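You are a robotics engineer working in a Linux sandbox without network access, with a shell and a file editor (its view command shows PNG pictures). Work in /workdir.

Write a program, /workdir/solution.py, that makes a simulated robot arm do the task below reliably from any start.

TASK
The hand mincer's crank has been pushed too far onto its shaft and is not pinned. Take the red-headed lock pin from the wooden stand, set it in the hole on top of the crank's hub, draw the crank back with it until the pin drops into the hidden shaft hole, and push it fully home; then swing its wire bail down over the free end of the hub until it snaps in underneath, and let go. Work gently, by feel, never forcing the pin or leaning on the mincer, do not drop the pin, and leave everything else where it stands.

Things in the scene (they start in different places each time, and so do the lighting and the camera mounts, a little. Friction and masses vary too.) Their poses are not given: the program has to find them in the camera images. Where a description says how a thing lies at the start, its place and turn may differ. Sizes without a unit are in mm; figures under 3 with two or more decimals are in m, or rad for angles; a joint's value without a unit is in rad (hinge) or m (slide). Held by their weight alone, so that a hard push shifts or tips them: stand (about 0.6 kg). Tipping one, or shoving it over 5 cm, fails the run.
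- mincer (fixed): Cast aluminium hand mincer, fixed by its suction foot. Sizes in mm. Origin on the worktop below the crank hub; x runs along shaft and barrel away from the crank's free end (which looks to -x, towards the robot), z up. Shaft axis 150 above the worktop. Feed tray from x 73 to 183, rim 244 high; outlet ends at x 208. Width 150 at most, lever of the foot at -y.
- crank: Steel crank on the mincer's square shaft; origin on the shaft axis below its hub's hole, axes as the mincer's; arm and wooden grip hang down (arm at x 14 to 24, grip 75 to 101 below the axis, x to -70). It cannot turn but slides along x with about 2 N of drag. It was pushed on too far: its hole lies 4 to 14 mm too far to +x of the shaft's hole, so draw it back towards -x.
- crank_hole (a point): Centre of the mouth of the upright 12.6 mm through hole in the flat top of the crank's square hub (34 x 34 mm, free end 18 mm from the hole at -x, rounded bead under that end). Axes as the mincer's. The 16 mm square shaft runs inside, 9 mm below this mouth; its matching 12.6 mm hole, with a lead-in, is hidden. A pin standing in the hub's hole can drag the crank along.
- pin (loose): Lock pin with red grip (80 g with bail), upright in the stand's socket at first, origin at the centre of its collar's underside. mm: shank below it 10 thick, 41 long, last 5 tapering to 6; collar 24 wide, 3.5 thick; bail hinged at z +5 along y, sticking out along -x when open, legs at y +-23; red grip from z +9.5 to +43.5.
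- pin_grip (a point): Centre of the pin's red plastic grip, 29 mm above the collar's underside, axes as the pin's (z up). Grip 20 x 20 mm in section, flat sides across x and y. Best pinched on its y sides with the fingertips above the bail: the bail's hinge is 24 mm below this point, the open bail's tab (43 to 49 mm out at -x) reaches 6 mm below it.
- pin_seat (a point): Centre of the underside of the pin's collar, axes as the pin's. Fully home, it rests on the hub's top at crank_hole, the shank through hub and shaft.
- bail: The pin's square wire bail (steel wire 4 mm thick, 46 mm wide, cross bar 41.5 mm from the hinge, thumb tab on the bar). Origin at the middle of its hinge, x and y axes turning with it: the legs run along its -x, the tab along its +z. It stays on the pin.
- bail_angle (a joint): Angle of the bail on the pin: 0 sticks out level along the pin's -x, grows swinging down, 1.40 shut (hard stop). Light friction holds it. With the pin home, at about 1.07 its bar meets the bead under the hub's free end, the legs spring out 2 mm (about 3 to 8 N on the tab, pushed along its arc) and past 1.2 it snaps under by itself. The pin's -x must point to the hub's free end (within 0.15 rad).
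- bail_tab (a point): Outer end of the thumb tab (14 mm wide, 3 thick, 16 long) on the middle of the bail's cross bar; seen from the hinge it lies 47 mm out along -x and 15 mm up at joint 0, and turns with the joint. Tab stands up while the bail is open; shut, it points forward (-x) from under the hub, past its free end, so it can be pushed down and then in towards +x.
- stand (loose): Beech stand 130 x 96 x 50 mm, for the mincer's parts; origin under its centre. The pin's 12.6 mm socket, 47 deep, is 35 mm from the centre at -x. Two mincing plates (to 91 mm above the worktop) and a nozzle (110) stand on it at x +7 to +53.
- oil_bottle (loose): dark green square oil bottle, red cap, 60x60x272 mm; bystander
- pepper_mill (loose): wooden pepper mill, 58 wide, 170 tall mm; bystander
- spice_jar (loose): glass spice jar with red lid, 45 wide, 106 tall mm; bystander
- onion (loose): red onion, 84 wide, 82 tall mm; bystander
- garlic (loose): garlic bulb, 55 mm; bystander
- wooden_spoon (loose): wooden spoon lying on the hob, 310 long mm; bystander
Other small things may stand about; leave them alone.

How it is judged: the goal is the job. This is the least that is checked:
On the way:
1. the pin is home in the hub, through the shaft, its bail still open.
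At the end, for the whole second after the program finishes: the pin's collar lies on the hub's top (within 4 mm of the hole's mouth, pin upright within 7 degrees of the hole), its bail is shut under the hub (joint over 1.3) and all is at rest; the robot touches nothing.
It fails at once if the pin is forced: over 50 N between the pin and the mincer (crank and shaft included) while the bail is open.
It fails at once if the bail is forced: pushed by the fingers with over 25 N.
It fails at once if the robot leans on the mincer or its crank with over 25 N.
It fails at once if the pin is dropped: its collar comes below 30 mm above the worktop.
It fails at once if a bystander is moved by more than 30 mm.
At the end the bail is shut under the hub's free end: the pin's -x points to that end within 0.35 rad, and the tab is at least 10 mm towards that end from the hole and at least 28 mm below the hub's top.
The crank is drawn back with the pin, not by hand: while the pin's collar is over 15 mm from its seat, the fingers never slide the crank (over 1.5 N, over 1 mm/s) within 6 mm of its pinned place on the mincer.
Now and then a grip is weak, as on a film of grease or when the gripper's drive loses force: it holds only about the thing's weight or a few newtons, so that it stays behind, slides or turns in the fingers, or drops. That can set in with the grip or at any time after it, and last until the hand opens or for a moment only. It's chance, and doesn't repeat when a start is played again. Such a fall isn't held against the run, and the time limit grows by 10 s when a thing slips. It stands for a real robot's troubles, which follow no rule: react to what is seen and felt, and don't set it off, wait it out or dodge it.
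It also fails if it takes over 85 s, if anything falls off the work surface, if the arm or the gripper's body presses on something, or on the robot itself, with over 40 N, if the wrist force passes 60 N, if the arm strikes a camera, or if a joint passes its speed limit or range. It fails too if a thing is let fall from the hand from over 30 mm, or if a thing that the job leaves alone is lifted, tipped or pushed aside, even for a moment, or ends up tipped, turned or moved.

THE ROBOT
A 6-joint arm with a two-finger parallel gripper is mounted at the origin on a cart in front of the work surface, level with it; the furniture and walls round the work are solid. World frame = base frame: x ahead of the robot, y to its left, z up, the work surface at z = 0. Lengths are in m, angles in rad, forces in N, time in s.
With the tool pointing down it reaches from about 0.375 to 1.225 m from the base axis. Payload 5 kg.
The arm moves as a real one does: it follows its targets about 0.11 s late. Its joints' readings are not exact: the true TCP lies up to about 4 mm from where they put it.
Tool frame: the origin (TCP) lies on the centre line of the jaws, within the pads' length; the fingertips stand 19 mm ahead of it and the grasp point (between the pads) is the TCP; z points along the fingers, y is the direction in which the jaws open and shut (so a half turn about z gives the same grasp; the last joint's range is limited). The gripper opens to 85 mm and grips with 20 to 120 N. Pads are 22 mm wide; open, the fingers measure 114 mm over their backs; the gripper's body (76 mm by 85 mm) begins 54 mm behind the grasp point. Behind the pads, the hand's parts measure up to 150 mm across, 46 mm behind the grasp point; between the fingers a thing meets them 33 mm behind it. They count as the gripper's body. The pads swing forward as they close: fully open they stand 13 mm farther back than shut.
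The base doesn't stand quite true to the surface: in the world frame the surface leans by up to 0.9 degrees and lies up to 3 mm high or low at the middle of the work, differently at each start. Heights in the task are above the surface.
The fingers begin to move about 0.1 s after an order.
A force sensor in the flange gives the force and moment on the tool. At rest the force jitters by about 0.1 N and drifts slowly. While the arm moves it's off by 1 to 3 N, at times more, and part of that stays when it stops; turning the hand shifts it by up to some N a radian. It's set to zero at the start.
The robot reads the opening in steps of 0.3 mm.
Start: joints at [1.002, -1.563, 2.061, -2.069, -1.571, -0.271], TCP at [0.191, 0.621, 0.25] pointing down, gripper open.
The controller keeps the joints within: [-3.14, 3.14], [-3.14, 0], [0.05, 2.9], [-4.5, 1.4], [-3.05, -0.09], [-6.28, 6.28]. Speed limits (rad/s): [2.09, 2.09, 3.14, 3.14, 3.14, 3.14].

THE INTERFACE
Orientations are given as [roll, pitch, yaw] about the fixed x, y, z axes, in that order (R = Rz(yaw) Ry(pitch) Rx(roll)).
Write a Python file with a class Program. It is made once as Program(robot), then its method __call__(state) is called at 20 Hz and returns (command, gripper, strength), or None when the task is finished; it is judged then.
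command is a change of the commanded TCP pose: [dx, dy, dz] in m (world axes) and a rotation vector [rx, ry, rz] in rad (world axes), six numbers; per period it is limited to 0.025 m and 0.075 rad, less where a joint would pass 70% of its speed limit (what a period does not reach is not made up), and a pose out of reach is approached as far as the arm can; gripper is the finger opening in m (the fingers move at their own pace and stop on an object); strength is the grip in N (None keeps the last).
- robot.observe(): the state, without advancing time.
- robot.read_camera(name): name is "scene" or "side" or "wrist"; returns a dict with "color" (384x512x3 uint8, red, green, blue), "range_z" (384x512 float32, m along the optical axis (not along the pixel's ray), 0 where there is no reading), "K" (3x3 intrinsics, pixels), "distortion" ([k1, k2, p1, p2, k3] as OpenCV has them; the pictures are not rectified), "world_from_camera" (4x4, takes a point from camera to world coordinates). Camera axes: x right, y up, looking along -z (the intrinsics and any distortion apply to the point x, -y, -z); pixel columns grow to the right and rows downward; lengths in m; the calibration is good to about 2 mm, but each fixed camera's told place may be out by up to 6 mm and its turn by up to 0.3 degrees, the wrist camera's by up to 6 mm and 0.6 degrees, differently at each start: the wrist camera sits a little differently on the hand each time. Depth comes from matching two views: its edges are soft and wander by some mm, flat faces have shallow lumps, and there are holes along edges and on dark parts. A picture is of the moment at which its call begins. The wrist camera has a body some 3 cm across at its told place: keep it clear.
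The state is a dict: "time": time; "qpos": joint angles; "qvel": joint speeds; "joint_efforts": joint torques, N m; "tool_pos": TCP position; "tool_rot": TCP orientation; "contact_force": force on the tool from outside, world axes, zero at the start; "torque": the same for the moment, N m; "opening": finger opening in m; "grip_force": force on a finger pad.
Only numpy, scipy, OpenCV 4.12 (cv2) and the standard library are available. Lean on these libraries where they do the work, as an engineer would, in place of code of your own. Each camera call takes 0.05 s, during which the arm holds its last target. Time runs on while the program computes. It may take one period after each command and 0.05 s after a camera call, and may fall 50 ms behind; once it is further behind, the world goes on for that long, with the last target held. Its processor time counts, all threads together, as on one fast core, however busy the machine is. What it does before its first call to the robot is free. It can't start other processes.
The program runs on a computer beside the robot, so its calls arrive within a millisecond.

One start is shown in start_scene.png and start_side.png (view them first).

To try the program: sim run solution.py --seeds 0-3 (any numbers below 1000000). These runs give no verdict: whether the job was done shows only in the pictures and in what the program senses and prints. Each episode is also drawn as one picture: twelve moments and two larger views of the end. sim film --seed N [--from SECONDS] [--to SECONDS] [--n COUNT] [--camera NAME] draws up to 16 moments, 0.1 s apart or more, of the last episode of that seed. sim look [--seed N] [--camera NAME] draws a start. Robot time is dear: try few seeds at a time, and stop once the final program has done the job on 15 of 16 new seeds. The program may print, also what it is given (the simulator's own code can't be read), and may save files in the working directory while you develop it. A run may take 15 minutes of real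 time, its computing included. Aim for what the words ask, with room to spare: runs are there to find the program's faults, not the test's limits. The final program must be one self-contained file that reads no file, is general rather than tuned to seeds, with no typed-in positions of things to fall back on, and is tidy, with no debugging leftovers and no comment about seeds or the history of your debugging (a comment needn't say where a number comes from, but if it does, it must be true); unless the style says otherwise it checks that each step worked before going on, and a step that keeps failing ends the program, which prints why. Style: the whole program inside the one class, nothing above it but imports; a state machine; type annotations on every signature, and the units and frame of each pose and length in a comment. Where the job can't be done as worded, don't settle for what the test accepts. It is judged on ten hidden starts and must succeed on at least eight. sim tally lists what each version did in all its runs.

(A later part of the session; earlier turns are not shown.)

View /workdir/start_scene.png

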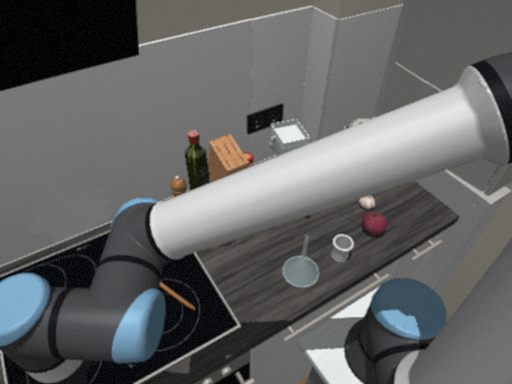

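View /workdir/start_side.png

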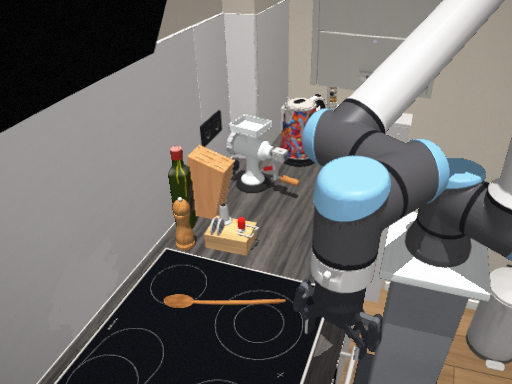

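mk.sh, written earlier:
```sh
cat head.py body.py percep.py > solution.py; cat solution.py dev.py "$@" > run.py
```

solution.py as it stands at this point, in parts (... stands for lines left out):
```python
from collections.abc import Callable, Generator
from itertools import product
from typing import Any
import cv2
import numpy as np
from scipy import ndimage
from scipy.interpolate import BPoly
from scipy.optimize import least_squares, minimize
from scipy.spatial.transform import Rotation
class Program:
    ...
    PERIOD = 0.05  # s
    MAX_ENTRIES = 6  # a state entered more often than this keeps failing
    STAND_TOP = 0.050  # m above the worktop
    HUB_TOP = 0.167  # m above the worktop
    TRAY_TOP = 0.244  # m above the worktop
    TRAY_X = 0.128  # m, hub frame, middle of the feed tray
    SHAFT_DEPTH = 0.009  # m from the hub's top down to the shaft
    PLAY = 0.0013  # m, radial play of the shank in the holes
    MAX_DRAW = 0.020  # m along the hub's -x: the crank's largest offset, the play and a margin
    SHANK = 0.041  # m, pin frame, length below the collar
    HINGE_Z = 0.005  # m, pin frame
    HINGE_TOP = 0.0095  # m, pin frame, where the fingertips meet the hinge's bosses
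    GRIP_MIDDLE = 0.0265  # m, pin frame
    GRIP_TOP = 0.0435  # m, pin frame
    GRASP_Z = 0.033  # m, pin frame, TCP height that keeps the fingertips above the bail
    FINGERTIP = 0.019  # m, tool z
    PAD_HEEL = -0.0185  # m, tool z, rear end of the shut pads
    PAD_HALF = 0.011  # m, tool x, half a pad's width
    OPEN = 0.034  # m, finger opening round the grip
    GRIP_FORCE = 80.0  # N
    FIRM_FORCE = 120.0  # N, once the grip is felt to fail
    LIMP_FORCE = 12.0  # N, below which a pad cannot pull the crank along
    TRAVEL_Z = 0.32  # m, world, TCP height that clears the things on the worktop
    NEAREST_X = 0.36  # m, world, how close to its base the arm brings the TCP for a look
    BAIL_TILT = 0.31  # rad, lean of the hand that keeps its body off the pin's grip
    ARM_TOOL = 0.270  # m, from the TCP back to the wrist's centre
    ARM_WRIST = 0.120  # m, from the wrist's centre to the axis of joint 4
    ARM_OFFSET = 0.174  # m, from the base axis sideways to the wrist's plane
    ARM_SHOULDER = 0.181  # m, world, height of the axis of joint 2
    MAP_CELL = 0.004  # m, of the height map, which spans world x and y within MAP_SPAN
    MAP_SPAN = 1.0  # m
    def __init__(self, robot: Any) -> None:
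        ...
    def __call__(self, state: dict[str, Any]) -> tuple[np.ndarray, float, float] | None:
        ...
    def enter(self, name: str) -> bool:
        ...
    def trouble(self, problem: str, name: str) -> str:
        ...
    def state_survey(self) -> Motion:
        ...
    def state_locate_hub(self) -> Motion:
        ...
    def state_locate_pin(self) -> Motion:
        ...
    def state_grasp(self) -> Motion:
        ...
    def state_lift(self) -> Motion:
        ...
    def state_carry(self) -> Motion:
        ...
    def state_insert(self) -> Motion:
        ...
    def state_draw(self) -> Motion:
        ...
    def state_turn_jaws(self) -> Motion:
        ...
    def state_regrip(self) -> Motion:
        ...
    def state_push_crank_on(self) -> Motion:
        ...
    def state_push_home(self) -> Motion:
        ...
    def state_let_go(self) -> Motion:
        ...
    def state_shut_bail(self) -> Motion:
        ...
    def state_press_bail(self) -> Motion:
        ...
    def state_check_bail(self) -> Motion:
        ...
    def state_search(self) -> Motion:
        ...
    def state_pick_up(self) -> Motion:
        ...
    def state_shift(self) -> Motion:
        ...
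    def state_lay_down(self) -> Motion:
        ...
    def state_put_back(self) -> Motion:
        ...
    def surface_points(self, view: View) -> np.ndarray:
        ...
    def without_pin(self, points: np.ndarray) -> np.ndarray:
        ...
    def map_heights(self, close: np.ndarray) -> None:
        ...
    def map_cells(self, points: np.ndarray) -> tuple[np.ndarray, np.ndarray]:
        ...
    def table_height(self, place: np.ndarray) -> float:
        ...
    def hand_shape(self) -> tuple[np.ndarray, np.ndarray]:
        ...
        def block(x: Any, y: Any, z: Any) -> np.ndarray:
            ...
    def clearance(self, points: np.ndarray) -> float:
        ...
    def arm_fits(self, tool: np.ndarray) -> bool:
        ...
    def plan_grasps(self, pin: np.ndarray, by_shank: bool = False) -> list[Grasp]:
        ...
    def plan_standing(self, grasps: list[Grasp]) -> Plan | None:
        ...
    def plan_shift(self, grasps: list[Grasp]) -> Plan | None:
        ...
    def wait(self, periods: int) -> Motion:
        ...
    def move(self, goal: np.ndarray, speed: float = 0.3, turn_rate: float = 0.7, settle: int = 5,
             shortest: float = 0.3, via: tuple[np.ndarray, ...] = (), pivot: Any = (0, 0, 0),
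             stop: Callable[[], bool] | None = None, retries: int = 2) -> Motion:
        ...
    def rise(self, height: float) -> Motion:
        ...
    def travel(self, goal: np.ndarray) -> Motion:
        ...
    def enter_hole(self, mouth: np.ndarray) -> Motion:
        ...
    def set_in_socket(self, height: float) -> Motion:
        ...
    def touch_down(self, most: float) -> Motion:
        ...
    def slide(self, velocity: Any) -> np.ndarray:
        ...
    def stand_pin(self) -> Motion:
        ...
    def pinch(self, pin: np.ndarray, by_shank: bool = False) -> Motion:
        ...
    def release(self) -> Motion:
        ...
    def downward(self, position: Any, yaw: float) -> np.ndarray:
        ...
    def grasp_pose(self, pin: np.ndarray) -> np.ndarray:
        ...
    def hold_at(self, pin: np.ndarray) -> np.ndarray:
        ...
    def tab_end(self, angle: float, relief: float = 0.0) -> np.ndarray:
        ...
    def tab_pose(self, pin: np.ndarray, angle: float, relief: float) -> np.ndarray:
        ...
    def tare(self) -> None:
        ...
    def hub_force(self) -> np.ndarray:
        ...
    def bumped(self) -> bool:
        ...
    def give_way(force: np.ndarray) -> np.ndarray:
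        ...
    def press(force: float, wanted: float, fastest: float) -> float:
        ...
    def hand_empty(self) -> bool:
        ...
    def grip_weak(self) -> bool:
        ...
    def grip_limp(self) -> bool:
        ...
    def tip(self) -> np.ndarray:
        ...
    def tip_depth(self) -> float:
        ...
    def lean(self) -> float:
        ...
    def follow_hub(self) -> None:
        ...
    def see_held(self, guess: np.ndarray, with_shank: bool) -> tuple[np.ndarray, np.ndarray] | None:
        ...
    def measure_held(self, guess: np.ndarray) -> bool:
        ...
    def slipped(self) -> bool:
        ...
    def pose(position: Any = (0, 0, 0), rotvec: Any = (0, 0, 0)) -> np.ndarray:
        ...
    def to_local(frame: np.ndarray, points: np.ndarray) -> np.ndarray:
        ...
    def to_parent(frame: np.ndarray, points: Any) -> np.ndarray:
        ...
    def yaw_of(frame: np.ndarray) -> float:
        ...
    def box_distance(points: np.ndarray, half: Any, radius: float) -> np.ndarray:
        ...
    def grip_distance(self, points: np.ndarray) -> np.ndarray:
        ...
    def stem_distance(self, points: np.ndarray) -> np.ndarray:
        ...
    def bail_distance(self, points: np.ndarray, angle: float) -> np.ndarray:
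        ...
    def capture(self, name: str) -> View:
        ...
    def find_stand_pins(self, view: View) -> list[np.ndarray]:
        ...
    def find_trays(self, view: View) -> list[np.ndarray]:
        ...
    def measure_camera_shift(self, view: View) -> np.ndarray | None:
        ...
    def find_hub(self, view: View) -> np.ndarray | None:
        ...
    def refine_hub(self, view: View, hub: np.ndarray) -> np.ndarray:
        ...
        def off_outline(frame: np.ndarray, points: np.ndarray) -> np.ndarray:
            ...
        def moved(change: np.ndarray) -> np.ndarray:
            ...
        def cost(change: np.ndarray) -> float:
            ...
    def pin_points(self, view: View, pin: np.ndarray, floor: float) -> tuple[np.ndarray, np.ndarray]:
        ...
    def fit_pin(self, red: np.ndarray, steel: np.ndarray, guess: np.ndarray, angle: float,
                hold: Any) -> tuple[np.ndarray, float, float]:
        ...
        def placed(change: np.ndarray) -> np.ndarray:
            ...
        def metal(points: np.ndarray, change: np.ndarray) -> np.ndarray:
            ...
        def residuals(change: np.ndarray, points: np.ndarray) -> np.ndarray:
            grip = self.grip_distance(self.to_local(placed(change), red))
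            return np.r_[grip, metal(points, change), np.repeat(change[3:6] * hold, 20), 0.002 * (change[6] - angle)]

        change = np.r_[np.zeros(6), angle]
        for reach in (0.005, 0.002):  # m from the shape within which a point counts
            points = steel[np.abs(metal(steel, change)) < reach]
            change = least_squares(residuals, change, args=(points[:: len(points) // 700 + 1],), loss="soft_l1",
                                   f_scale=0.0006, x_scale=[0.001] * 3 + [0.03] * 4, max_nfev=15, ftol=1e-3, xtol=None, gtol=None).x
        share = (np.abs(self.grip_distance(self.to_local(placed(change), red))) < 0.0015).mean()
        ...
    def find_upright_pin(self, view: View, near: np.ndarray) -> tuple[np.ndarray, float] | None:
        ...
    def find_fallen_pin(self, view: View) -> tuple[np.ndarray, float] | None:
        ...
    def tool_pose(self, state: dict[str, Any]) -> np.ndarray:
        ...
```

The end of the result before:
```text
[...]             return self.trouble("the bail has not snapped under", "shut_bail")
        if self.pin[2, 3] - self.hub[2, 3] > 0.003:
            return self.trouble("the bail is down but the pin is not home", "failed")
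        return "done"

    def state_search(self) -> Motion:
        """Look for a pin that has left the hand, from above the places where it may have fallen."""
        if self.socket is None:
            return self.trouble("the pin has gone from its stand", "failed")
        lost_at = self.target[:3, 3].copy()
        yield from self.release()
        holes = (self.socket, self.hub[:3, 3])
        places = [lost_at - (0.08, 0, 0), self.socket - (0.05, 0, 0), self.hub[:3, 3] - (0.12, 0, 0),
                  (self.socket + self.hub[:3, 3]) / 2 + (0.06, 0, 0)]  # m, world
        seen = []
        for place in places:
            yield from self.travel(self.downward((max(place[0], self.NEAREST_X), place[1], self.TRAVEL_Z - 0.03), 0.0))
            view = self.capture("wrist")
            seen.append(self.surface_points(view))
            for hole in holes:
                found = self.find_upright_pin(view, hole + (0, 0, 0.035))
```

```bash
cd /workdir && python3 - <<'E'
s=open('percep.py').read()
a="""f_scale=0.0006, x_scale=[0.001] * 3 + [0.03] * 4, max_nfev=15, ftol=1e-3, xtol=None, gtol=None).x"""
b="""f_scale=0.0006, x_scale=[0.001] * 3 + [0.03] * 4, max_nfev=15,
                                   ftol=1e-3, xtol=None, gtol=None).x"""
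assert a in s
open('percep.py','w').write(s.replace(a,b))
E
sh mk.sh; python3 -m pyflakes solution.py 2>&1 | head; sed -n 420,830p solution.py
```

```bash
cd /workdir && sleep 1; sed -n 830,1210p solution.py
```

```text
                found = self.find_upright_pin(view, hole + (0, 0, 0.035))
                if found is not None and np.linalg.norm((found[0][:3, 3] - hole)[:2]) < 0.008:
                    self.pin, self.bail = found
                    return "grasp"
            found = self.find_fallen_pin(view)
            if found is not None:
                self.pin, self.bail = found
                self.map_heights(np.vstack(seen))
                x, y = max(self.pin[0, 3] - 0.05, self.NEAREST_X), self.pin[1, 3]
                above = self.downward((x, y, self.target[2, 3]), 0.0)
                if self.arm_fits(above) and np.linalg.norm((above - self.target)[:3, 3]) > 0.03:
                    yield from self.travel(above)
                    self.map_heights(np.vstack([*seen, self.surface_points(self.capture("wrist"))]))
                return "pick_up"
        return self.trouble("the fallen pin is nowhere to be seen", "failed")

    def state_pick_up(self) -> Motion:
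        """Pinch the fallen pin with the hand leaning over its head, so that it can be stood up."""
        grasps = self.plan_grasps(self.pin)
        plan, then, by_shank = self.plan_standing(grasps), "put_back", False
        if plan is None:
            plan, then = self.plan_shift(grasps), "shift"
        if plan is None:
            plan, by_shank = self.plan_shift(self.plan_grasps(self.pin, by_shank=True)), True
        if plan is None:
            return self.trouble("the fallen pin lies where the hand cannot get at it", "failed")
        tool, level_pin, self.set_down = plan
        self.opening = self.OPEN
        yield from self.travel(self.pose((0, 0, 0.045)) @ tool)
        floor = self.table_height(self.pin[:3, 3]) + 0.003  # m, world
        red, steel = self.pin_points(self.capture("wrist"), self.pin, floor)
        if len(red) > 60:
            closer, _, share = self.fit_pin(red, steel, self.pin, self.bail, (0.03, 0.03, 0.03))
            shift = (closer - self.pin)[:3] @ (0, 0, self.GRIP_MIDDLE, 1)  # m, world, of the grip
            if share > 0.7 and np.linalg.norm(shift) < 0.008:
                tool, level_pin = self.pose(shift) @ tool, self.pose(shift) @ level_pin
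        yield from self.move(self.pose((0, 0, 0.006)) @ tool, speed=0.06, stop=self.bumped)
        if (yield from self.touch_down(0.006)):
            yield from self.move(self.pose((0, 0, 0.002)) @ self.target)
        if not (yield from self.pinch(level_pin, by_shank)):
            return self.trouble("the fingers did not close on the fallen pin", "lay_down")
        yield from self.move(self.pose((0, 0, 0.015)) @ self.target, speed=0.04, settle=2)
        if self.grip_weak() or not (by_shank or self.measure_held(self.held)):
            return self.trouble("the grip on the fallen pin was weak", "lay_down")
        return then

    def state_shift(self) -> Motion:
        """Take the pin to where the hand has room to lean over its head."""
        goal = self.set_down @ np.linalg.inv(self.pin) @ self.pose((0, 0, -0.015)) @ self.target
        yield from self.travel(self.pose((0, 0, 0.030)) @ goal)
        if self.hand_empty():
            return self.trouble("the pin fell while it was shifted", "search")
        return "lay_down"

    def state_lay_down(self) -> Motion:
        """Lower the pin onto what is below it, let go, and see how it lies."""
        if self.holding and not self.grip_limp():
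            yield from self.touch_down(0.040)
        yield from self.release()
        yield from self.move(self.pose((0, 0, 0.04) - 0.08 * self.target[:3, 2]) @ self.target, speed=0.15)
        found = self.find_fallen_pin(self.capture("wrist"))
        if found is None:
            return self.trouble("the pin is not where it was laid down", "search")
        self.pin, self.bail = found
        return "pick_up"

    def state_put_back(self) -> Motion:
        """Stand the picked-up pin in its socket, where it can be let go of and gripped afresh."""
        yield from self.travel(self.hold_at(self.set_down @ self.pose((0, 0, self.SHANK + 0.030))))
        if self.hand_empty() or not self.measure_held(self.held):
            return self.trouble("the pin fell on the way to the stand", "search")
        if not (yield from self.enter_hole(self.set_down)):
            if self.hand_empty():
                return self.trouble("the pin fell at the stand", "search")
            return self.trouble("the pin does not enter the stand's socket", "put_back")
        yield from self.set_in_socket(self.socket[2])
        yield from self.move(self.pose((0, 0, 0.03) - 0.04 * self.target[:3, 2]) @ self.target, speed=0.12, settle=0)
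        self.pin_guesses = [self.socket + (0, 0, 0.03)]
        yield from self.travel(self.downward((*self.socket[:2], self.TRAY_TOP + 0.035), 0.0))
        return "locate_pin"

    # ------------------------------------------------- planning for a fallen pin

    def surface_points(self, view: View) -> np.ndarray:
        """Points (m, world) of a wrist picture that lie below the fingers, without stray pixels."""
        return view["points"][ndimage.binary_opening(view["solid"] & (view["points"][..., 2] < self.TRAY_TOP + 0.01),
                                                     np.ones((2, 2)))]

    def without_pin(self, points: np.ndarray) -> np.ndarray:
        """Those of the points (m, world) that are not on the pin."""
        local = self.to_local(self.pin, points)
        on_pin = np.linalg.norm(local, axis=1) < 0.065
        on_pin[on_pin] = np.min([self.grip_distance(local[on_pin]), self.stem_distance(local[on_pin]),
                                 self.bail_distance(local[on_pin], self.bail)], axis=0) < 0.007
        return points[~on_pin]

    def map_heights(self, close: np.ndarray) -> None:
        """Build the height map, without the pin, from earlier views and the points `close` (m, world)."""
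        far = np.min([np.linalg.norm((self.room - place)[:, :2], axis=1)
                      for place in (self.socket, self.pin[:3, 3])], axis=0) > 0.11
        points = np.vstack([self.without_pin(close), self.round_stand, self.room[far]])
        size = round(2 * self.MAP_SPAN / self.MAP_CELL)
        heights = np.full((size, size), -0.01)
        np.maximum.at(heights, self.map_cells(points), points[:, 2])
        self.heights = ndimage.maximum_filter(heights, 3)
        self.heights_wide = cv2.dilate(heights, cv2.getStructuringElement(cv2.MORPH_ELLIPSE, (45, 45)))

    def map_cells(self, points: np.ndarray) -> tuple[np.ndarray, np.ndarray]:
        """Height map indices of points (m, world)."""
        cells = np.clip(points[..., :2] + self.MAP_SPAN, 0, 2 * self.MAP_SPAN - self.MAP_CELL) / self.MAP_CELL
        return cells[..., 0].astype(int), cells[..., 1].astype(int)

    def table_height(self, place: np.ndarray) -> float:
        """Height (m, world) of the worktop round `place` (m, world)."""
        row, col = self.map_cells(place)
        patch = self.heights[row - 20:row + 21, col - 20:col + 21]
        return float(np.percentile(patch[patch > -0.009], 25))

    def hand_shape(self) -> tuple[np.ndarray, np.ndarray]:
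        """Points (m, tool frame) that fill the opened fingers, and the rest of the hand."""
        def block(x: Any, y: Any, z: Any) -> np.ndarray:
            """Grid of points over the ranges `x`, `y`, `z` (m, tool frame)."""
            axes = [np.linspace(low, high, int((high - low) / 0.011) + 2) for low, high in (x, y, z)]
            return np.stack(np.meshgrid(*axes), -1).reshape(-1, 3)

        inner = self.OPEN / 2
        finger = np.vstack([block((-0.011, 0.011), (inner, inner + 0.008), (-0.019, self.FINGERTIP)),
                            block((-0.007, 0.007), (inner + 0.008, inner + 0.014), (-0.019, 0.015))])
        links = np.vstack([block((-0.014, 0.014), (inner, inner + 0.024), (-0.036, -0.022)),
                           block((-0.020, 0.020), (0, 0.045), (-0.06, -0.040)),
                           block((-0.014, 0.014), (0.045, 0.067), (-0.09, -0.048))])
        body = block((-0.040, 0.040), (-0.044, 0.044), (-0.22, -0.054))
        camera = block(*[(-0.027, 0.027)] * 3) + self.camera_place
        return np.vstack([finger, finger * (1, -1, 1)]), np.vstack([links, links * (1, -1, 1), body, camera])

    def clearance(self, points: np.ndarray) -> float:
        """Least height (m) of points (m, world) over the height map."""
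        return float((points[:, 2] - self.heights[self.map_cells(points)]).min())

    def arm_fits(self, tool: np.ndarray) -> bool:
        """Can the arm take tool pose `tool` (world) with its elbow in range and its wrist clear?"""
        wrist = tool[:3, 3] - self.ARM_TOOL * tool[:3, 2]
        radius = np.hypot(wrist[0], wrist[1])
        if radius < self.ARM_OFFSET + 0.08 or tool[2, 2] > -0.4:
            return False
        heading = np.arctan2(wrist[1], wrist[0]) - np.arcsin(self.ARM_OFFSET / radius)
        shoulder_axis = np.array([-np.sin(heading), np.cos(heading), 0])
        link = np.cross(tool[:3, 2], shoulder_axis)
        knuckle = wrist - self.ARM_WRIST * link / np.linalg.norm(link)
        span = knuckle - self.ARM_OFFSET * shoulder_axis - (0, 0, self.ARM_SHOULDER)
        joints = np.array([wrist, knuckle, knuckle - 0.07 * shoulder_axis, knuckle - 0.14 * shoulder_axis])
        headroom = joints[:, 2] - self.heights_wide[self.map_cells(joints)]
        return bool(np.linalg.norm(span) > 0.21 and headroom.min() > 0.08)

    def plan_grasps(self, pin: np.ndarray, by_shank: bool = False) -> list[Grasp]:
        """The free grasps on the grip (or shank) of a pin lying at pose `pin` (world), best first."""
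        fingers, rest = self.hand_shape()
        # m, pin frame: the TCP's place on the axis, and the half width and ends of what the pads may cover
        along, half, ends = (-0.026, 0.002, (-0.036, -0.016)) if by_shank else (self.GRASP_Z, 0.008, (0.0115, 0.0415))
        face = np.array(list(product(np.linspace(-half, half, 5), [0], np.linspace(*ends, 9))))
        grasps = []
        for quarter in np.arange(4) * np.pi / 2:  # which of the grip's sides the jaws take
            sides = pin @ self.pose(rotvec=(0, 0, quarter))
            if abs(sides[2, 1]) > abs(sides[2, 0]):
                continue
            sides = sides @ self.pose(rotvec=(0, 0, np.arctan(sides[2, 1] / sides[2, 0])))
            level_pin = pin if by_shank else sides @ self.pose(rotvec=(0, 0, -quarter))
            for slant in np.arange(1.45 if by_shank else 0.25, 2.2, 0.12):  # rad between the fingers and the pin's axis
                tool = (sides @ self.pose((0, 0, along), (0, np.sign(sides[2, 0]) * slant, 0))
                        @ self.pose(rotvec=(np.pi, 0, 0)))
                tool[2, 3] += max(0.001 - self.clearance(self.to_parent(tool, fingers)), 0.0)
                pads = self.to_local(tool, self.to_parent(sides, face))
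                cover = ((np.abs(pads[:, 0]) < self.PAD_HALF) & (np.abs(pads[:, 2]) < self.FINGERTIP)).mean()
                x, _, z = self.to_local(tool, self.to_parent(level_pin, self.tab_end(self.bail)))
                tab_free = abs(x) >= (0.0 if z > -0.031 else 0.021 if z > -0.052 else 0.040)
                on_pin = self.to_local(level_pin, self.to_parent(tool, fingers))
                bail_free = tab_free and self.bail_distance(on_pin, self.bail).min() > 0.001
                if (cover > (0.7 if by_shank else 0.3) and bail_free
                        and self.arm_fits(tool) and self.clearance(self.to_parent(tool, rest)) > 0):
                    cost = slant ** 2 + np.arccos(-tool[2, 2]) ** 2 - cover + 0.15 * abs(self.yaw_of(tool))
                    cost += 0.7 * (tool[:3, 0] @ pin[:3, 2] > 0)  # the camera would not see the shank
                    grasps.append((float(cost), tool, level_pin))
        return sorted(grasps, key=lambda grasp: grasp[0])

    def plan_standing(self, grasps: list[Grasp]) -> Plan | None:
        """The best way to take one of `grasps` and stand the pin in its socket."""
        hand = np.vstack(self.hand_shape())
        bail = np.array(list(product((-0.015, -0.03, -0.04, -0.05), np.linspace(-0.025, 0.025, 7), [0.007])))
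        plans = []
        for yaw in np.arange(-2.4, 2.41, 0.2):
            standing = self.pose(self.socket, (0, 0, yaw))
            regrasp = self.to_parent(self.grasp_pose(standing), hand)
            if self.clearance(np.vstack([self.to_parent(standing, bail), regrasp])) < 0:
                continue
            for cost, tool, level_pin in grasps[:8]:
                placing = standing @ np.linalg.inv(level_pin) @ tool
                if self.arm_fits(placing) and self.clearance(self.to_parent(placing, hand)) > 0.002:
                    turns = abs(yaw) + abs(self.yaw_of(placing)) + abs(self.yaw_of(placing) - self.yaw_of(tool))
                    plans.append((cost + 0.15 * turns, (tool, level_pin, standing)))
        return min(plans, key=lambda plan: plan[0])[1] if plans else None

    def plan_shift(self, grasps: list[Grasp]) -> Plan | None:
        """A way to take one of `grasps` and lay the pin on free worktop from where it can be stood up."""
        if not grasps:
            return None
        _, tool, level_pin = max(grasps, key=lambda grasp: -grasp[1][2, 2] - 0.1 * abs(self.yaw_of(grasp[1])))
        rest = self.hand_shape()[1]
        flat = (self.heights > -0.009) & (self.heights < self.table_height(self.socket) + 0.014)
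        room = ndimage.distance_transform_edt(ndimage.binary_closing(flat, iterations=1)) * self.MAP_CELL
        offsets = product(np.arange(-0.14, 0.05, 0.03), np.arange(-0.21, 0.25, 0.03), [0])  # m, world
        spots = [self.socket + offset for offset in offsets]
        spots.sort(key=lambda spot: -room[self.map_cells(spot)])
        head = np.arctan2(self.pin[1, 2], self.pin[0, 2])  # rad, world, where the grip points
        spots = [spot for spot in spots[:12] if room[self.map_cells(spot)] > 0.06]
        for heading, spot in product((1.6, 1.1, 2.0, -1.6), spots):  # rad, world; sideways the arm has most room
            spot[2] = self.table_height(spot) + self.pin[2, 3] - self.table_height(self.pin[:3, 3])
            carry = self.pose(spot, (0, 0, heading - head)) @ self.pose(-self.pin[:3, 3])
            if self.arm_fits(carry @ tool) and self.clearance(self.to_parent(carry @ tool, rest)) > 0:
                again = self.plan_grasps(carry @ level_pin)
                if self.plan_standing(again) is not None and self.plan_standing(again[1:]) is not None:
                    return tool, level_pin, carry @ self.pin
        return None

    # -------------------------------------------------------------------- motion

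    def wait(self, periods: int) -> Motion:
        """Hold the commanded pose."""
        for _ in range(periods):
            yield self.target

    def move(self, goal: np.ndarray, speed: float = 0.3, turn_rate: float = 0.7, settle: int = 5,
             shortest: float = 0.3, via: tuple[np.ndarray, ...] = (), pivot: Any = (0, 0, 0),
             stop: Callable[[], bool] | None = None, retries: int = 2) -> Motion:
        """Move the TCP smoothly to pose `goal` (world); False if `stop` ended the move early.

        `speed` (m/s) and `turn_rate` (rad/s) are means, `shortest` (s) is the least duration and
        `settle` the periods to rest afterwards. The point `pivot` (m, tool frame) runs on a straight
        line, or on a Bezier curve whose control points the poses `via` (world) give.
        """
        start = self.target
        corners = np.array([self.to_parent(frame, pivot) for frame in (start, *via, goal)])
        curve = BPoly(corners[:, None, :], [0, 1])
        length = np.linalg.norm(np.diff(curve(np.linspace(0, 1, 20)), axis=0), axis=1).sum()
        turn = Rotation.from_matrix(goal[:3, :3] @ start[:3, :3].T).as_rotvec()
        duration = max(length / speed, np.linalg.norm(turn) / turn_rate, np.sqrt(length / 0.25), shortest)
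        self.bump_zero = self.state["contact_force"].copy()
        for phase in np.linspace(0, 1, int(np.ceil(duration / self.PERIOD)) + 1)[1:]:
            if stop is not None and stop():
                return False
            share = phase * phase * (3 - 2 * phase)
            step = self.pose(curve(share), turn * share)
            step[:3, :3] = step[:3, :3] @ start[:3, :3]
            yield step @ self.pose(-np.asarray(pivot))
        yield from self.wait(settle)
        if settle >= 5 and retries and np.abs(self.tool_pose(self.state) - goal).max() > 0.004:
            # The controller has cut some steps short, and does not make them up by itself.
            yield from self.wait(5)
            self.target = self.tool_pose(self.state)
            return (yield from self.move(goal, speed / 2, turn_rate / 2, stop=stop, retries=retries - 1))
        return True

    def rise(self, height: float) -> Motion:
        """Move the TCP straight up to `height` (m, world)."""
        yield from self.move(self.pose((0, 0, max(height - self.target[2, 3], 0.0))) @ self.target, speed=0.12)

    def travel(self, goal: np.ndarray) -> Motion:
        """Go up, across over everything and straight down to tool pose `goal` (world)."""
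        height = self.TRAVEL_Z + (0.02 if self.holding else -0.03)  # m, world, of the TCP
        start, end = (self.pose((0, 0, max(height - frame[2, 3], 0.0))) @ frame for frame in (self.target, goal))
        yield from self.move(start, speed=0.2, settle=0, shortest=0.05)
        yaws = self.yaw_of(start), self.yaw_of(end)
        if abs(yaws[1] - yaws[0]) > 1.5:  # by way of the mean heading, so the last joint never winds up
            middle = self.downward((start[:3, 3] + end[:3, 3]) / 2, float(np.mean(yaws)))
            yield from self.move(middle, turn_rate=0.85, settle=0)
        yield from self.move(end, turn_rate=0.85)
        if goal[2, 3] < height:
            yield from self.move(goal, speed=0.16, stop=self.bumped)

    def enter_hole(self, mouth: np.ndarray) -> Motion:
        """Bring the held pin's tip 7 mm into the hole at pose `mouth` (world), feeling round it if need be."""
        yield from self.move(self.hold_at(mouth @ self.pose((0, 0, self.SHANK + 0.008))),
                             speed=0.05, settle=3, stop=self.bumped)
        if not self.measure_held(self.held):
            return False
        if mouth[2, 3] - self.tip()[2] > 0.004:  # it has slid through the fingers into the hole
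            self.tare()
            return True
        ring = [(0.0035 * np.cos(angle), 0.0035 * np.sin(angle)) for angle in np.arange(6) * np.pi / 3]  # m
        for x, y in [(0.0, 0.0), *ring]:
            yield from self.move(self.hold_at(mouth @ self.pose((x, y, self.SHANK + 0.003))), speed=0.03, settle=3)
            self.tare()
            for tick in range(80):
                force, inside = self.hub_force(), mouth[2, 3] - self.tip()[2] > 0.007
                if (inside or tick % 8 == 7) and self.slipped():
                    inside = False
                if inside or self.hand_empty():
                    return inside
                if force[2] > 4:
                    break
                yield self.slide((*self.give_way(force), -0.007))
            lift = 0.003 + max(mouth[2, 3] - self.tip()[2], 0.0)
            yield from self.move(self.pose((0, 0, lift)) @ self.target, speed=0.03, settle=2)
        yield from self.move(self.pose((0, 0, 0.01)) @ self.target, speed=0.03)
        return False

    def set_in_socket(self, height: float) -> Motion:
        """Lower the pin by feel until its collar is at `height` (m, world) or it bears, and let go."""
        self.tare()
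        for _ in range(80):
            force, gap = self.hub_force(), self.tip()[2] + self.SHANK - height
            if gap < 0.0015 or force[2] > 5:
                break
            yield self.slide((*self.give_way(force), self.press(force[2], 7.0, 0.018 if gap > 0.006 else 0.007)))
        yield from self.release()

    def touch_down(self, most: float) -> Motion:
        """Go down slowly by `most` (m); True if something was touched before that."""
        self.tare()
        for _ in range(round(most / (0.010 * self.PERIOD))):
            if np.linalg.norm(self.hub_force()) > 3:
                return True
            yield self.slide((0, 0, -0.010))
        return False

    def slide(self, velocity: Any) -> np.ndarray:
        """The commanded pose (world) after one period at `velocity` (m/s, hub frame)."""
        return self.pose(self.hub[:3, :3] @ np.asarray(velocity) * self.PERIOD) @ self.target

    def stand_pin(self) -> Motion:
        """Turn the pin about its tip in the hub until it is upright at `twist`; False if it is gone."""
        yield from self.move(self.pose((0, 0, 0.0005)) @ self.target, settle=1, shortest=0.1)
        for _ in range(2):
            if not self.measure_held(self.held):
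                return False
            self.follow_hub()
            x, y, z = self.to_local(self.hub, self.tip())
            upright = self.hub @ self.pose((x, np.clip(y, -self.PLAY, self.PLAY), z + self.SHANK), (0, 0, self.twist))
            tip = self.held @ self.pose((0, 0, -self.SHANK))
            yield from self.move(self.hold_at(upright), speed=0.03, settle=3, shortest=0.1, pivot=tip[:3, 3])
        yield from self.move(self.pose((0, 0, 0.0005)) @ self.target, shortest=0.1)
        self.tare()
        return True

    def pinch(self, pin: np.ndarray, by_shank: bool = False) -> Motion:
        """Shut the fingers on the grip (or shank) of the pin at pose `pin` (world); True if they hold it."""
        self.opening = 0.0
        for tick in range(20):
            yield self.target
            if tick > 3 and self.state["grip_force"] > 5:
                break
        yield from self.wait(3)
        fits = abs(self.state["opening"] - (0.010 if by_shank else 0.020)) < 0.004
        self.holding = fits and (by_shank or self.measure_held(np.linalg.inv(self.target) @ pin))
        return self.holding

    def release(self) -> Motion:
        """Open the fingers clear of the grip, easing off first so that the pads do not flick the pin."""
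        if self.holding and not self.hand_empty():
            self.holding = False
            for opening in self.state["opening"] + np.arange(0, 0.0025, 0.0004):
                self.opening = float(opening)
                yield self.target
        self.opening, self.strength, self.holding = self.OPEN, self.GRIP_FORCE, False
        yield from self.wait(6)

    def downward(self, position: Any, yaw: float) -> np.ndarray:
        """Tool pose (world) pointing down at `position` (m, world), its x at heading `yaw` (rad)."""
        return self.pose(position, (0, 0, yaw)) @ self.pose(rotvec=(np.pi, 0, 0))

    def grasp_pose(self, pin: np.ndarray) -> np.ndarray:
        """Tool pose (world) that pinches the y sides of the grip of a pin at pose `pin` (world)."""
        return pin @ self.pose((0, 0, self.GRASP_Z), (np.pi, 0, 0))

    def hold_at(self, pin: np.ndarray) -> np.ndarray:
        """Tool pose (world) that puts the held pin at pose `pin` (world)."""
        return pin @ np.linalg.inv(self.held)

    def tab_end(self, angle: float, relief: float = 0.0) -> np.ndarray:
        """The tab's outer end (m, pin frame) at bail `angle` (rad), `relief` (m) further from the hinge."""
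        return self.to_parent(self.pose((0, 0, self.HINGE_Z), (0, -angle, 0)),
                              np.array([-0.047, 0, 0.015]) * (1 + relief / 0.0493))

    def tab_pose(self, pin: np.ndarray, angle: float, relief: float) -> np.ndarray:
        """Tool pose (world) with the fingertips on the tab's end at bail `angle` (rad).

        `pin` is the pin's pose (world); `relief` (m) widens the arc.
        """
        tab = self.tab_end(angle, relief)
        contact = self.pose((-0.005, 0, -self.FINGERTIP - 0.001))  # m, tool frame: near the tips' inner edge
        return pin @ self.pose(tab, (0, -self.BAIL_TILT, 0)) @ self.pose(rotvec=(np.pi, 0, 0)) @ contact

    # ---------------------------------------------------------------------- feel

    def tare(self) -> None:
        """Take the present force reading as no contact."""
        self.force_zero = self.state["contact_force"].copy()

    def hub_force(self) -> np.ndarray:
        """Contact force on the tool (N, hub frame)."""
        return (self.state["contact_force"] - self.force_zero) @ self.hub[:3, :3]

    def bumped(self) -> bool:
        """Has the force changed by more than motion explains since the present move began?"""
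        return bool(np.linalg.norm(self.state["contact_force"] - self.bump_zero) > 10)

    @staticmethod
    def give_way(force: np.ndarray) -> np.ndarray:
        """Velocity (m/s, hub x and y) that yields to a sideways `force` (N, hub frame)."""
        return np.clip(0.0008 * (force[:2] - np.clip(force[:2], -1.0, 1.0)), -0.004, 0.004)

    @staticmethod
```

```text
    @staticmethod
    def press(force: float, wanted: float, fastest: float) -> float:
        """Velocity (m/s, up) that brings the upward `force` to `wanted` (N), `fastest` (m/s) when free."""
        lack = (wanted - force) / wanted
        return -float(np.clip(0.0004 * (wanted - force) + fastest * max(lack, 0.0) ** 3, -0.005, fastest))

    def hand_empty(self) -> bool:
        """Have the fingers closed further than any part of the pin would let them?"""
        return bool(self.state["opening"] < 0.006)

    def grip_weak(self) -> bool:
        """Do the pads press with much less than the force ordered?"""
        return bool(self.state["grip_force"] < 0.5 * self.GRIP_FORCE)

    def grip_limp(self) -> bool:
        """Do the pads hardly press at all?"""
        return bool(self.state["grip_force"] < self.LIMP_FORCE)

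    def tip(self) -> np.ndarray:
        """The held pin's tip (m, world)."""
        return self.to_parent(self.tool_pose(self.state) @ self.held, (0, 0, -self.SHANK))

    def tip_depth(self) -> float:
        """How far (m) the held pin's tip is below the hub's top."""
        return float(self.hub[2, 3] - self.tip()[2])

    def lean(self) -> float:
        """Angle (rad) of the held pin from upright."""
        return float(np.arccos(min((self.target @ self.held)[2, 2], 1.0)))

    def follow_hub(self) -> None:
        """Move the hub's pose along its x as far as the pin in its hole has dragged it."""
        along = self.to_local(self.hub, self.tip())[0]
        self.hub = self.hub @ self.pose((along - np.clip(along, -self.PLAY, self.PLAY), 0, 0))

    def see_held(self, guess: np.ndarray, with_shank: bool) -> tuple[np.ndarray, np.ndarray] | None:
        """The pin's pose (tool frame) near the pose `guess` (tool frame): by its grip alone, and
        (`with_shank`, if it shows) by grip and shank. None if it is not in the hand."""
        view = self.capture("wrist")
        # Between the pads one pair of the grip's sides is square to the jaws, and the pin can only turn about them.
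        side = int(np.argmax(np.abs(guess[1, :2])))
        normal = guess[:3, side] * np.sign(guess[1, side])
        pin = view["tool"] @ self.pose(rotvec=np.cross(normal, (0, 1, 0))) @ guess
        sight = self.to_parent(pin, (0, 0, self.GRASP_Z)) - view["eye"]
        end_on = abs(sight @ pin[:3, 2]) > 0.92 * np.linalg.norm(sight)  # then that turn cannot be seen
        hold = np.ones(3) if end_on else 1 - np.eye(3)[side]
        below = [top for top in (self.hub[2, 3], self.STAND_TOP + 0.004, 0.004) if top < pin[2, 3] + 0.005]
        red, steel = self.pin_points(view, pin, max(below, default=0.004) + 0.0025)
        if len(red) < 100:
            return None
        by_grip, _, share = self.fit_pin(red[::2], steel[:0], pin, self.bail, hold)
        by_all = by_grip
        local = self.to_local(by_grip, steel)
        on_stem = self.stem_distance(local) < 0.005
        if with_shank and (on_stem & (local[:, 2] < -0.01)).sum() > 30:
            by_all, _, share = self.fit_pin(red, steel[on_stem], by_grip, self.bail, hold)
        by_grip, by_all = np.linalg.inv(view["tool"]) @ np.array([by_grip, by_all])
        between_pads = np.linalg.norm(self.to_parent(by_grip, (0, 0, self.GRASP_Z))) < 0.03
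        return (by_grip, by_all) if share > 0.7 and between_pads else None

    def measure_held(self, guess: np.ndarray) -> bool:
        """Measure the pin's pose in the hand, from the pose `guess` (tool frame); False if it is not there."""
        seen = self.see_held(guess, True)
        if seen is not None:
            self.held_by_grip, self.held = seen
        return seen is not None

    def slipped(self) -> bool:
        """Has the pin slid or turned in the fingers? If so, its new pose there is taken over."""
        seen = self.see_held(self.held_by_grip, False)
        if seen is None:
            return True
        change = seen[0] @ np.linalg.inv(self.held_by_grip)  # tool frame
        moved = bool(np.hypot(change[0, 3], change[2, 3]) > 0.0012 or abs(change[0, 2]) > 0.05)
        if moved:
            self.held_by_grip, self.held, self.strength = seen[0], change @ self.held, self.FIRM_FORCE
        return moved

    # ------------------------------------------------------------------ geometry

    @staticmethod
    def pose(position: Any = (0, 0, 0), rotvec: Any = (0, 0, 0)) -> np.ndarray:
        """4x4 pose from a position (m) and a rotation vector (rad), both in the parent frame."""
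        matrix = np.eye(4)
        matrix[:3, :3] = Rotation.from_rotvec(rotvec).as_matrix()
        matrix[:3, 3] = position
        return matrix

    @staticmethod
    def to_local(frame: np.ndarray, points: np.ndarray) -> np.ndarray:
        """Points (m) given in the parent of `frame`, expressed in `frame`."""
        return (points - frame[:3, 3]) @ frame[:3, :3]

    @staticmethod
    def to_parent(frame: np.ndarray, points: Any) -> np.ndarray:
        """Points (m) given in `frame`, expressed in its parent."""
        return np.asarray(points) @ frame[:3, :3].T + frame[:3, 3]

    @staticmethod
    def yaw_of(frame: np.ndarray) -> float:
        """Heading (rad) of the frame's x axis about its parent's z."""
        return float(np.arctan2(frame[1, 0], frame[0, 0]))

    @staticmethod
    def box_distance(points: np.ndarray, half: Any, radius: float) -> np.ndarray:
        """Signed distance (m) to a centred box with half sizes `half` and edge `radius` (m)."""
        q = np.abs(points) - np.asarray(half) + radius
        return np.linalg.norm(np.maximum(q, 0), axis=-1) + np.minimum(q.max(axis=-1), 0) - radius

    def grip_distance(self, points: np.ndarray) -> np.ndarray:
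        """Signed distance (m) from points in the pin frame to the red grip."""
        return self.box_distance(points - (0, 0, self.GRIP_MIDDLE), (0.010, 0.010, 0.017), 0.004)

    def stem_distance(self, points: np.ndarray) -> np.ndarray:
        """Signed distance (m) from points in the pin frame to shank, collar and hinge."""
        x, y, z = points.T
        radial = np.hypot(x, y)
        taper = 0.4 * np.clip(-0.036 - z, 0, 0.005)
        shank = self.box_distance(np.c_[radial + taper, z + 0.0205], (0.005, 0.0205), 0.0)
        collar = self.box_distance(np.c_[radial, z - 0.00175], (0.012, 0.00175), 0.0005)
        hinge = self.box_distance(np.c_[np.hypot(x, z - self.HINGE_Z), y], (0.0045, 0.015), 0.001)
        return np.minimum(np.minimum(shank, collar), hinge)

    def bail_distance(self, points: np.ndarray, angle: float) -> np.ndarray:
        """Signed distance (m) from points in the pin frame to the bail at `angle` (rad)."""
        x, y, z = points[:, 0], points[:, 1], points[:, 2] - self.HINGE_Z
        out = -x * np.cos(angle) - z * np.sin(angle)  # m along the legs, from the hinge
        up = -x * np.sin(angle) + z * np.cos(angle)  # m across the bail's plane
        loop = self.box_distance(np.c_[out - 0.02075, y], (0.02075, 0.023), 0.001)
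        wire = np.hypot(loop, up) - 0.002
        along, across = (out - 0.0415) * 0.344 + up * 0.939, (out - 0.0415) * 0.939 - up * 0.344
        tab = self.box_distance(np.c_[along - 0.008, across, y], (0.008, 0.0015, 0.007), 0.0005)
        return np.minimum(wire, tab)

    # ---------------------------------------------------------------- perception

    def capture(self, name: str) -> View:
        """One picture with a point (m, world) and colour classes for each pixel."""
        tool = self.tool_pose(self.robot.observe())
        image = self.robot.read_camera(name)
        depth = image["range_z"]
        if name not in self.rays:
            rows, cols = np.indices(depth.shape, dtype=np.float32)
            pixels = np.stack([cols, rows], -1).reshape(-1, 1, 2)
            flat = cv2.undistortPoints(pixels, image["K"], np.asarray(image["distortion"]))
            self.rays[name] = np.dstack([flat.reshape(*depth.shape, 2) * (1, -1), -np.ones(depth.shape)])
        camera = np.array(image["world_from_camera"])
        if name == "wrist":
            camera[:3, 3] += tool[:3, :3] @ self.camera_shift
            self.camera_place = self.to_local(tool, camera[:3, 3])
        rays = self.rays[name] @ camera[:3, :3].T
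        valid = depth > 0
        # Pixels smeared over a depth edge lie on no surface.
        filled = np.where(valid, depth, cv2.medianBlur(depth, 3))
        step = cv2.morphologyEx(filled, cv2.MORPH_GRADIENT, np.ones((3, 3), np.uint8))
        red, green, blue = image["color"].astype(np.float32).transpose(2, 0, 1)
        high, low = np.maximum(np.maximum(red, green), blue), np.minimum(np.minimum(red, green), blue)
        return {
            "tool": tool, "eye": camera[:3, 3], "rays": rays, "valid": valid, "level": high, "focal": image["K"][0, 0],
            "points": camera[:3, 3] + rays * depth[..., None],
            "solid": valid & (step < 9 * depth / image["K"][0, 0]),
            "red": valid & (red > 2.1 * np.maximum(green, blue)) & (red > 35),
            "grey": valid & (high - low < 0.25 * high + 4),
            "wood": valid & (red > 1.25 * blue) & (green > 0.65 * red) & (green <= red) & (red > 50),
        }

    def find_stand_pins(self, view: View) -> list[np.ndarray]:
        """Small red things at grip height over wood, best first: their positions (m, world)."""
        points = view["points"]
        height = points[..., 2]
        wood = points[view["wood"] & (np.abs(height - self.STAND_TOP) < 0.015)]
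        labels, _ = ndimage.label(view["red"] & (height > 0.045) & (height < 0.115))
        found = []
        for index, window in enumerate(ndimage.find_objects(labels), 1):
            blob = points[window][labels[window] == index]
            centre = np.median(blob, axis=0)
            if len(blob) < 12 or np.median(np.linalg.norm((blob - centre)[:, :2], axis=1)) > 0.014:
                continue
            support = int((np.linalg.norm((wood - centre)[:, :2], axis=1) < 0.05).sum())
            if support > 20:
                found.append((support, centre))
        return [centre for _, centre in sorted(found, key=lambda item: -item[0])]

    def find_trays(self, view: View) -> list[np.ndarray]:
        """Free-standing grey things that end at the feed tray's height, best first (m, world)."""
        cell = 0.01  # m, grid of the map seen from above
        keep = view["valid"] & (view["points"][..., 2] > 0.20) & (view["points"][..., 2] < 0.30)
        keep &= np.linalg.norm(view["points"][..., :2], axis=-1) < 1.2
        points, grey = view["points"][keep], view["grey"][keep]
        cells = tuple(((points[:, :2] + 1.2) / cell).astype(int).T)
        occupancy = np.zeros((241, 241), int)
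        np.add.at(occupancy, cells, 1)
        labels, count = ndimage.label(occupancy >= 3, np.ones((3, 3)))
        found = []
        for index in range(1, count + 1):
            member = labels[cells] == index
            if member.sum() < 80:
                continue
            low, high = np.percentile(points[member], [2, 98], axis=0)
            size = (high - low)[:2]
            if abs(high[2] - self.TRAY_TOP) < 0.02 and 0.05 < size.max() < 0.19:
                found.append((grey[member].mean() - 3 * np.abs(size - 0.105).sum(), (low + high) / 2))
        return [centre for _, centre in sorted(found, key=lambda item: -item[0])]

    def measure_camera_shift(self, view: View) -> np.ndarray | None:
        """Correction (m, tool frame) that puts the shut pads, as seen, where they are."""
        points = self.to_local(view["tool"], view["points"])
        x, y, z = points.transpose(2, 0, 1)
        near = view["valid"] & (np.abs(x - self.PAD_HALF) < 0.010) & (np.abs(y) < 0.018)
        side = near & (np.abs(z + 0.001) < 0.009)
        if side.sum() < 300:
            return None
        light = side & (view["level"] > 0.7 * np.percentile(view["level"][side], 90))
        face_x = float(np.median(x[light]))
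        # The pads' light sides, drawn on their own plane, lie evenly about the jaws' centre line.
        eye = self.to_local(view["tool"], view["eye"])
        rays = view["rays"][light] @ view["tool"][:3, :3]
        across = eye[1] + rays[:, 1] * (face_x - eye[0]) / rays[:, 0]
        low, high = np.percentile(across, [15, 85])
        centre_y = (low + high) / 2
        heel = near & (view["level"] > 0.7 * np.median(view["level"][light])) & (z < -0.008) & (z > -0.03)
        heel &= (x < face_x - 0.0012) & (np.abs(np.abs(y - centre_y) - 0.004) < 0.0012)
        if heel.sum() < 10 or not 0.007 < high - low < 0.014:
            return None
        return np.array([self.PAD_HALF - face_x, -centre_y, self.PAD_HEEL - np.median(z[heel])])

    def find_hub(self, view: View) -> np.ndarray | None:
        """Pose (world) of the mouth of the hub's hole, from the outline of the hub's flat top."""
        height = view["points"][..., 2]
        band = view["solid"] & view["grey"] & (np.abs(height - self.HUB_TOP) < 0.016)
        best, least = None, 0.007  # m, the most that the outline's size may be out
        for level in np.arange(-0.012, 0.0121, 0.002) + self.HUB_TOP:
            labels, _ = ndimage.label(band & (np.abs(height - level) < 0.002))
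            for index in np.flatnonzero(np.bincount(labels.ravel())[1:] > 600) + 1:
                patch = labels == index
                top = float(np.median(height[patch]))
                if abs(top - level) > 0.0012:
                    continue
                rays = view["rays"][patch]
                flat = view["eye"][:2] + rays[:, :2] * ((top - view["eye"][2]) / rays[:, 2:])
                centre, size, degrees = cv2.minAreaRect((flat * 1000).astype(np.float32))
                error = np.abs(np.sort(size) / 1000 - (0.034, 0.042)).sum()
                yaw = np.radians(degrees) + (np.pi / 2 if size[1] > size[0] else 0)
                yaw = (yaw + np.pi / 2) % np.pi - np.pi / 2  # the free end looks at the robot
                hub = self.pose((*np.array(centre) / 1000, top), (0, 0, yaw)) @ self.pose((-0.003, 0, 0))
                has_hole = (np.linalg.norm(flat - hub[:2, 3], axis=1) < 0.004).mean() < 0.01
                if has_hole and error < least:
                    best, least = hub, error
        return None if best is None else self.refine_hub(view, best)

    def refine_hub(self, view: View, hub: np.ndarray) -> np.ndarray:
        """The hub's pose (world) with its top's outline moved onto the colour picture's edges."""
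        window = view["valid"] & (np.linalg.norm(view["points"] - hub[:3, 3], axis=-1) < 0.035)
        window = ndimage.binary_dilation(window, iterations=6)
        rays = view["rays"][window]
        plane = view["eye"] + rays * ((hub[2, 3] - view["eye"][2]) / rays[:, 2:])
        shade = np.log(cv2.GaussianBlur(view["level"], (0, 0), 0.7) + 10)
        edge = np.minimum(np.hypot(*np.gradient(shade)), 0.15)[window]

        def off_outline(frame: np.ndarray, points: np.ndarray) -> np.ndarray:
            """Signed distance (m) of points (m, world) from the top's outline, the hub being at `frame` (world)."""
            return self.box_distance(self.to_local(frame, points)[:, :2] - (0.003, 0), (0.021, 0.017), 0)

        near = np.abs(off_outline(hub, plane)) < 0.003
        plane, edge = plane[near], edge[near] - edge[near].mean()

        def moved(change: np.ndarray) -> np.ndarray:
            """`change`: x, y (mm, hub frame) and yaw (1/20 rad)."""
            return hub @ self.pose((change[0] / 1000, change[1] / 1000, 0), (0, 0, change[2] / 20))

        def cost(change: np.ndarray) -> float:
            return -float(edge @ np.exp(-0.5 * (off_outline(moved(change), plane) / 0.0006) ** 2))

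        simplex = np.vstack([np.zeros(3), 0.6 * np.eye(3)])
        options = {"initial_simplex": simplex, "xatol": 0.03, "fatol": 0.1}
        return moved(minimize(cost, np.zeros(3), method="Nelder-Mead", bounds=[(-2, 2)] * 3, options=options).x)

    def pin_points(self, view: View, pin: np.ndarray, floor: float) -> tuple[np.ndarray, np.ndarray]:
        """Red and steel points (m, world) round pose `pin`, above height `floor` (m), not the fingers'."""
        near = view["solid"] & (np.linalg.norm(view["points"] - pin[:3, 3], axis=-1) < 0.07)
        red, steel = view["points"][near & view["red"]], view["points"][near & view["grey"]]
        steel = steel[(self.to_local(view["tool"], steel)[:, 2] > self.FINGERTIP + 0.002) & (steel[:, 2] > floor)]
        return red[:: len(red) // 500 + 1], steel

    def fit_pin(self, red: np.ndarray, steel: np.ndarray, guess: np.ndarray, angle: float,
                hold: Any) -> tuple[np.ndarray, float, float]:
        """Fit the pin's shape to points (m, world), from pose `guess` (world) and bail `angle` (rad).

        `hold` weights the turns about the pin's x, y, z towards the guess (m of residual per rad).
        Returns the pose (world), the bail angle (rad) and the share of red points on the grip.
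        """
        def placed(change: np.ndarray) -> np.ndarray:
            """`change`: shift (m) and turn (rad) in the guess's frame, then the bail angle (rad)."""
            return guess @ self.pose(change[:3], change[3:6])

        def metal(points: np.ndarray, change: np.ndarray) -> np.ndarray:
            local = self.to_local(placed(change), points)
            return np.minimum(self.stem_distance(local), self.bail_distance(local, change[6]))

        def residuals(change: np.ndarray, points: np.ndarray) -> np.ndarray:
            grip = self.grip_distance(self.to_local(placed(change), red))
            return np.r_[grip, metal(points, change), np.repeat(change[3:6] * hold, 20), 0.002 * (change[6] - angle)]

        change = np.r_[np.zeros(6), angle]
        for reach in (0.005, 0.002):  # m from the shape within which a point counts
            points = steel[np.abs(metal(steel, change)) < reach]
            change = least_squares(residuals, change, args=(points[:: len(points) // 700 + 1],), loss="soft_l1",
                                   f_scale=0.0006, x_scale=[0.001] * 3 + [0.03] * 4, max_nfev=15,
                                   ftol=1e-3, xtol=None, gtol=None).x
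        share = (np.abs(self.grip_distance(self.to_local(placed(change), red))) < 0.0015).mean()
        return placed(change), float(change[6]), float(share)

    def find_upright_pin(self, view: View, near: np.ndarray) -> tuple[np.ndarray, float] | None:
        """Pose (world) and bail angle (rad) of a pin standing with its grip near `near` (m, world)."""
        grip = view["points"][view["red"] & view["solid"]]
        grip = grip[np.linalg.norm(grip - near, axis=1) < 0.045]
        if len(grip) < 100:
            return None
        top = np.median(grip[grip[:, 2] > np.percentile(grip[:, 2], 90) - 0.002], axis=0)
        seat = top - (0, 0, self.GRIP_TOP)
        red, steel = self.pin_points(view, self.pose(seat), seat[2] + 0.002)
        sample = steel[:: len(steel) // 1200 + 1]
        guesses = [(self.pose(seat, (0, 0, yaw)), angle)
                   for yaw in np.arange(-np.pi, np.pi, 0.08) for angle in (-0.3, -0.15, 0.0, 0.15)]
        support = [(np.abs(self.bail_distance(self.to_local(guess, sample), angle)) < 0.002).sum()
                   for guess, angle in guesses]
        if max(support) < 30:
            return None
        pin, angle, share = self.fit_pin(red, steel, *guesses[int(np.argmax(support))], (0.1, 0.1, 0))
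        return (pin, angle) if share > 0.7 else None

    def find_fallen_pin(self, view: View) -> tuple[np.ndarray, float] | None:
        """Pose (world) and bail angle (rad) of a pin lying on the worktop or on something low."""
        points = view["points"]
        labels, _ = ndimage.label(view["red"] & (points[..., 2] < self.HUB_TOP - 0.04))
        best, most = None, 40  # the least number of steel points on a believable pin
        for index in np.flatnonzero(np.bincount(labels.ravel())[1:] > 120) + 1:
            blob = points[(labels == index) & view["solid"]]
            centre = np.median(blob, axis=0) if len(blob) > 60 else None
            if centre is None or np.percentile(np.linalg.norm(blob - centre, axis=1), 90) > 0.022:
                continue
            if len(blob) * (np.linalg.norm(centre - view["eye"]) / view["focal"]) ** 2 < 2.5e-4:  # m^2
                continue
            centre += 0.009 * (centre - view["eye"]) / np.linalg.norm(centre - view["eye"])
            around = view["solid"] & (np.linalg.norm(points - centre, axis=-1) < 0.085)
            levels = points[around][:, 2]
            ground = np.percentile(levels[levels < np.percentile(levels, 10) + 0.009], 85)
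            steel = points[around & view["grey"] & (points[..., 2] > ground + 0.003)]
            red, sample = blob[:: len(blob) // 300 + 1], steel[:: len(steel) // 500 + 1]
            # First the shank's direction, then the turn about it and the bail's angle.
            axes = [self.pose(centre, (0, 0, heading)) @ self.pose(rotvec=(0, np.pi / 2 + dip, 0))
                    @ self.pose((0, 0, -self.GRIP_MIDDLE))
                    for heading in np.arange(0, 2 * np.pi, 0.13) for dip in np.arange(-0.6, 0.61, 0.15)]
            axis = max(axes, key=lambda pin: (np.abs(self.stem_distance(self.to_local(pin, sample))) < 0.003).sum())
            off_stem = self.stem_distance(self.to_local(axis, sample)) > 0.003
            if (~off_stem).sum() < 10:
                continue
            sample = sample[off_stem]
            for rolls in np.arange(0, 2 * np.pi, np.pi / 12).reshape(4, -1):
                guesses = [(axis @ self.pose(rotvec=(0, 0, roll)), angle)
                           for roll in rolls for angle in np.arange(-0.44, 1.45, 0.14)]
                counts = [(self.bail_distance(self.to_local(pin, sample), angle) < 0.003).sum()
                          for pin, angle in guesses]
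                guess = guesses[int(np.argmax(counts))]
                pin, angle, share = self.fit_pin(red, steel, *guess, (0.0, 0.0, 0.0))
                local = self.to_local(pin, steel)
                stem = np.abs(self.stem_distance(local))
                gap = np.minimum(stem, np.abs(self.bail_distance(local, angle)))
                on_stem, support = (stem < 0.0015).sum(), share * (gap < 0.0015).sum()
                stands_clear = (gap < 0.0025).sum() > 0.7 * (gap < 0.012).sum()
                if share > 0.75 and on_stem > 20 and stands_clear and support > most:
                    best, most = (pin, angle), support
        return best

    def tool_pose(self, state: dict[str, Any]) -> np.ndarray:
        """The measured TCP pose (world)."""
        return self.pose(state["tool_pos"], Rotation.from_euler("xyz", state["tool_rot"]).as_rotvec())
```

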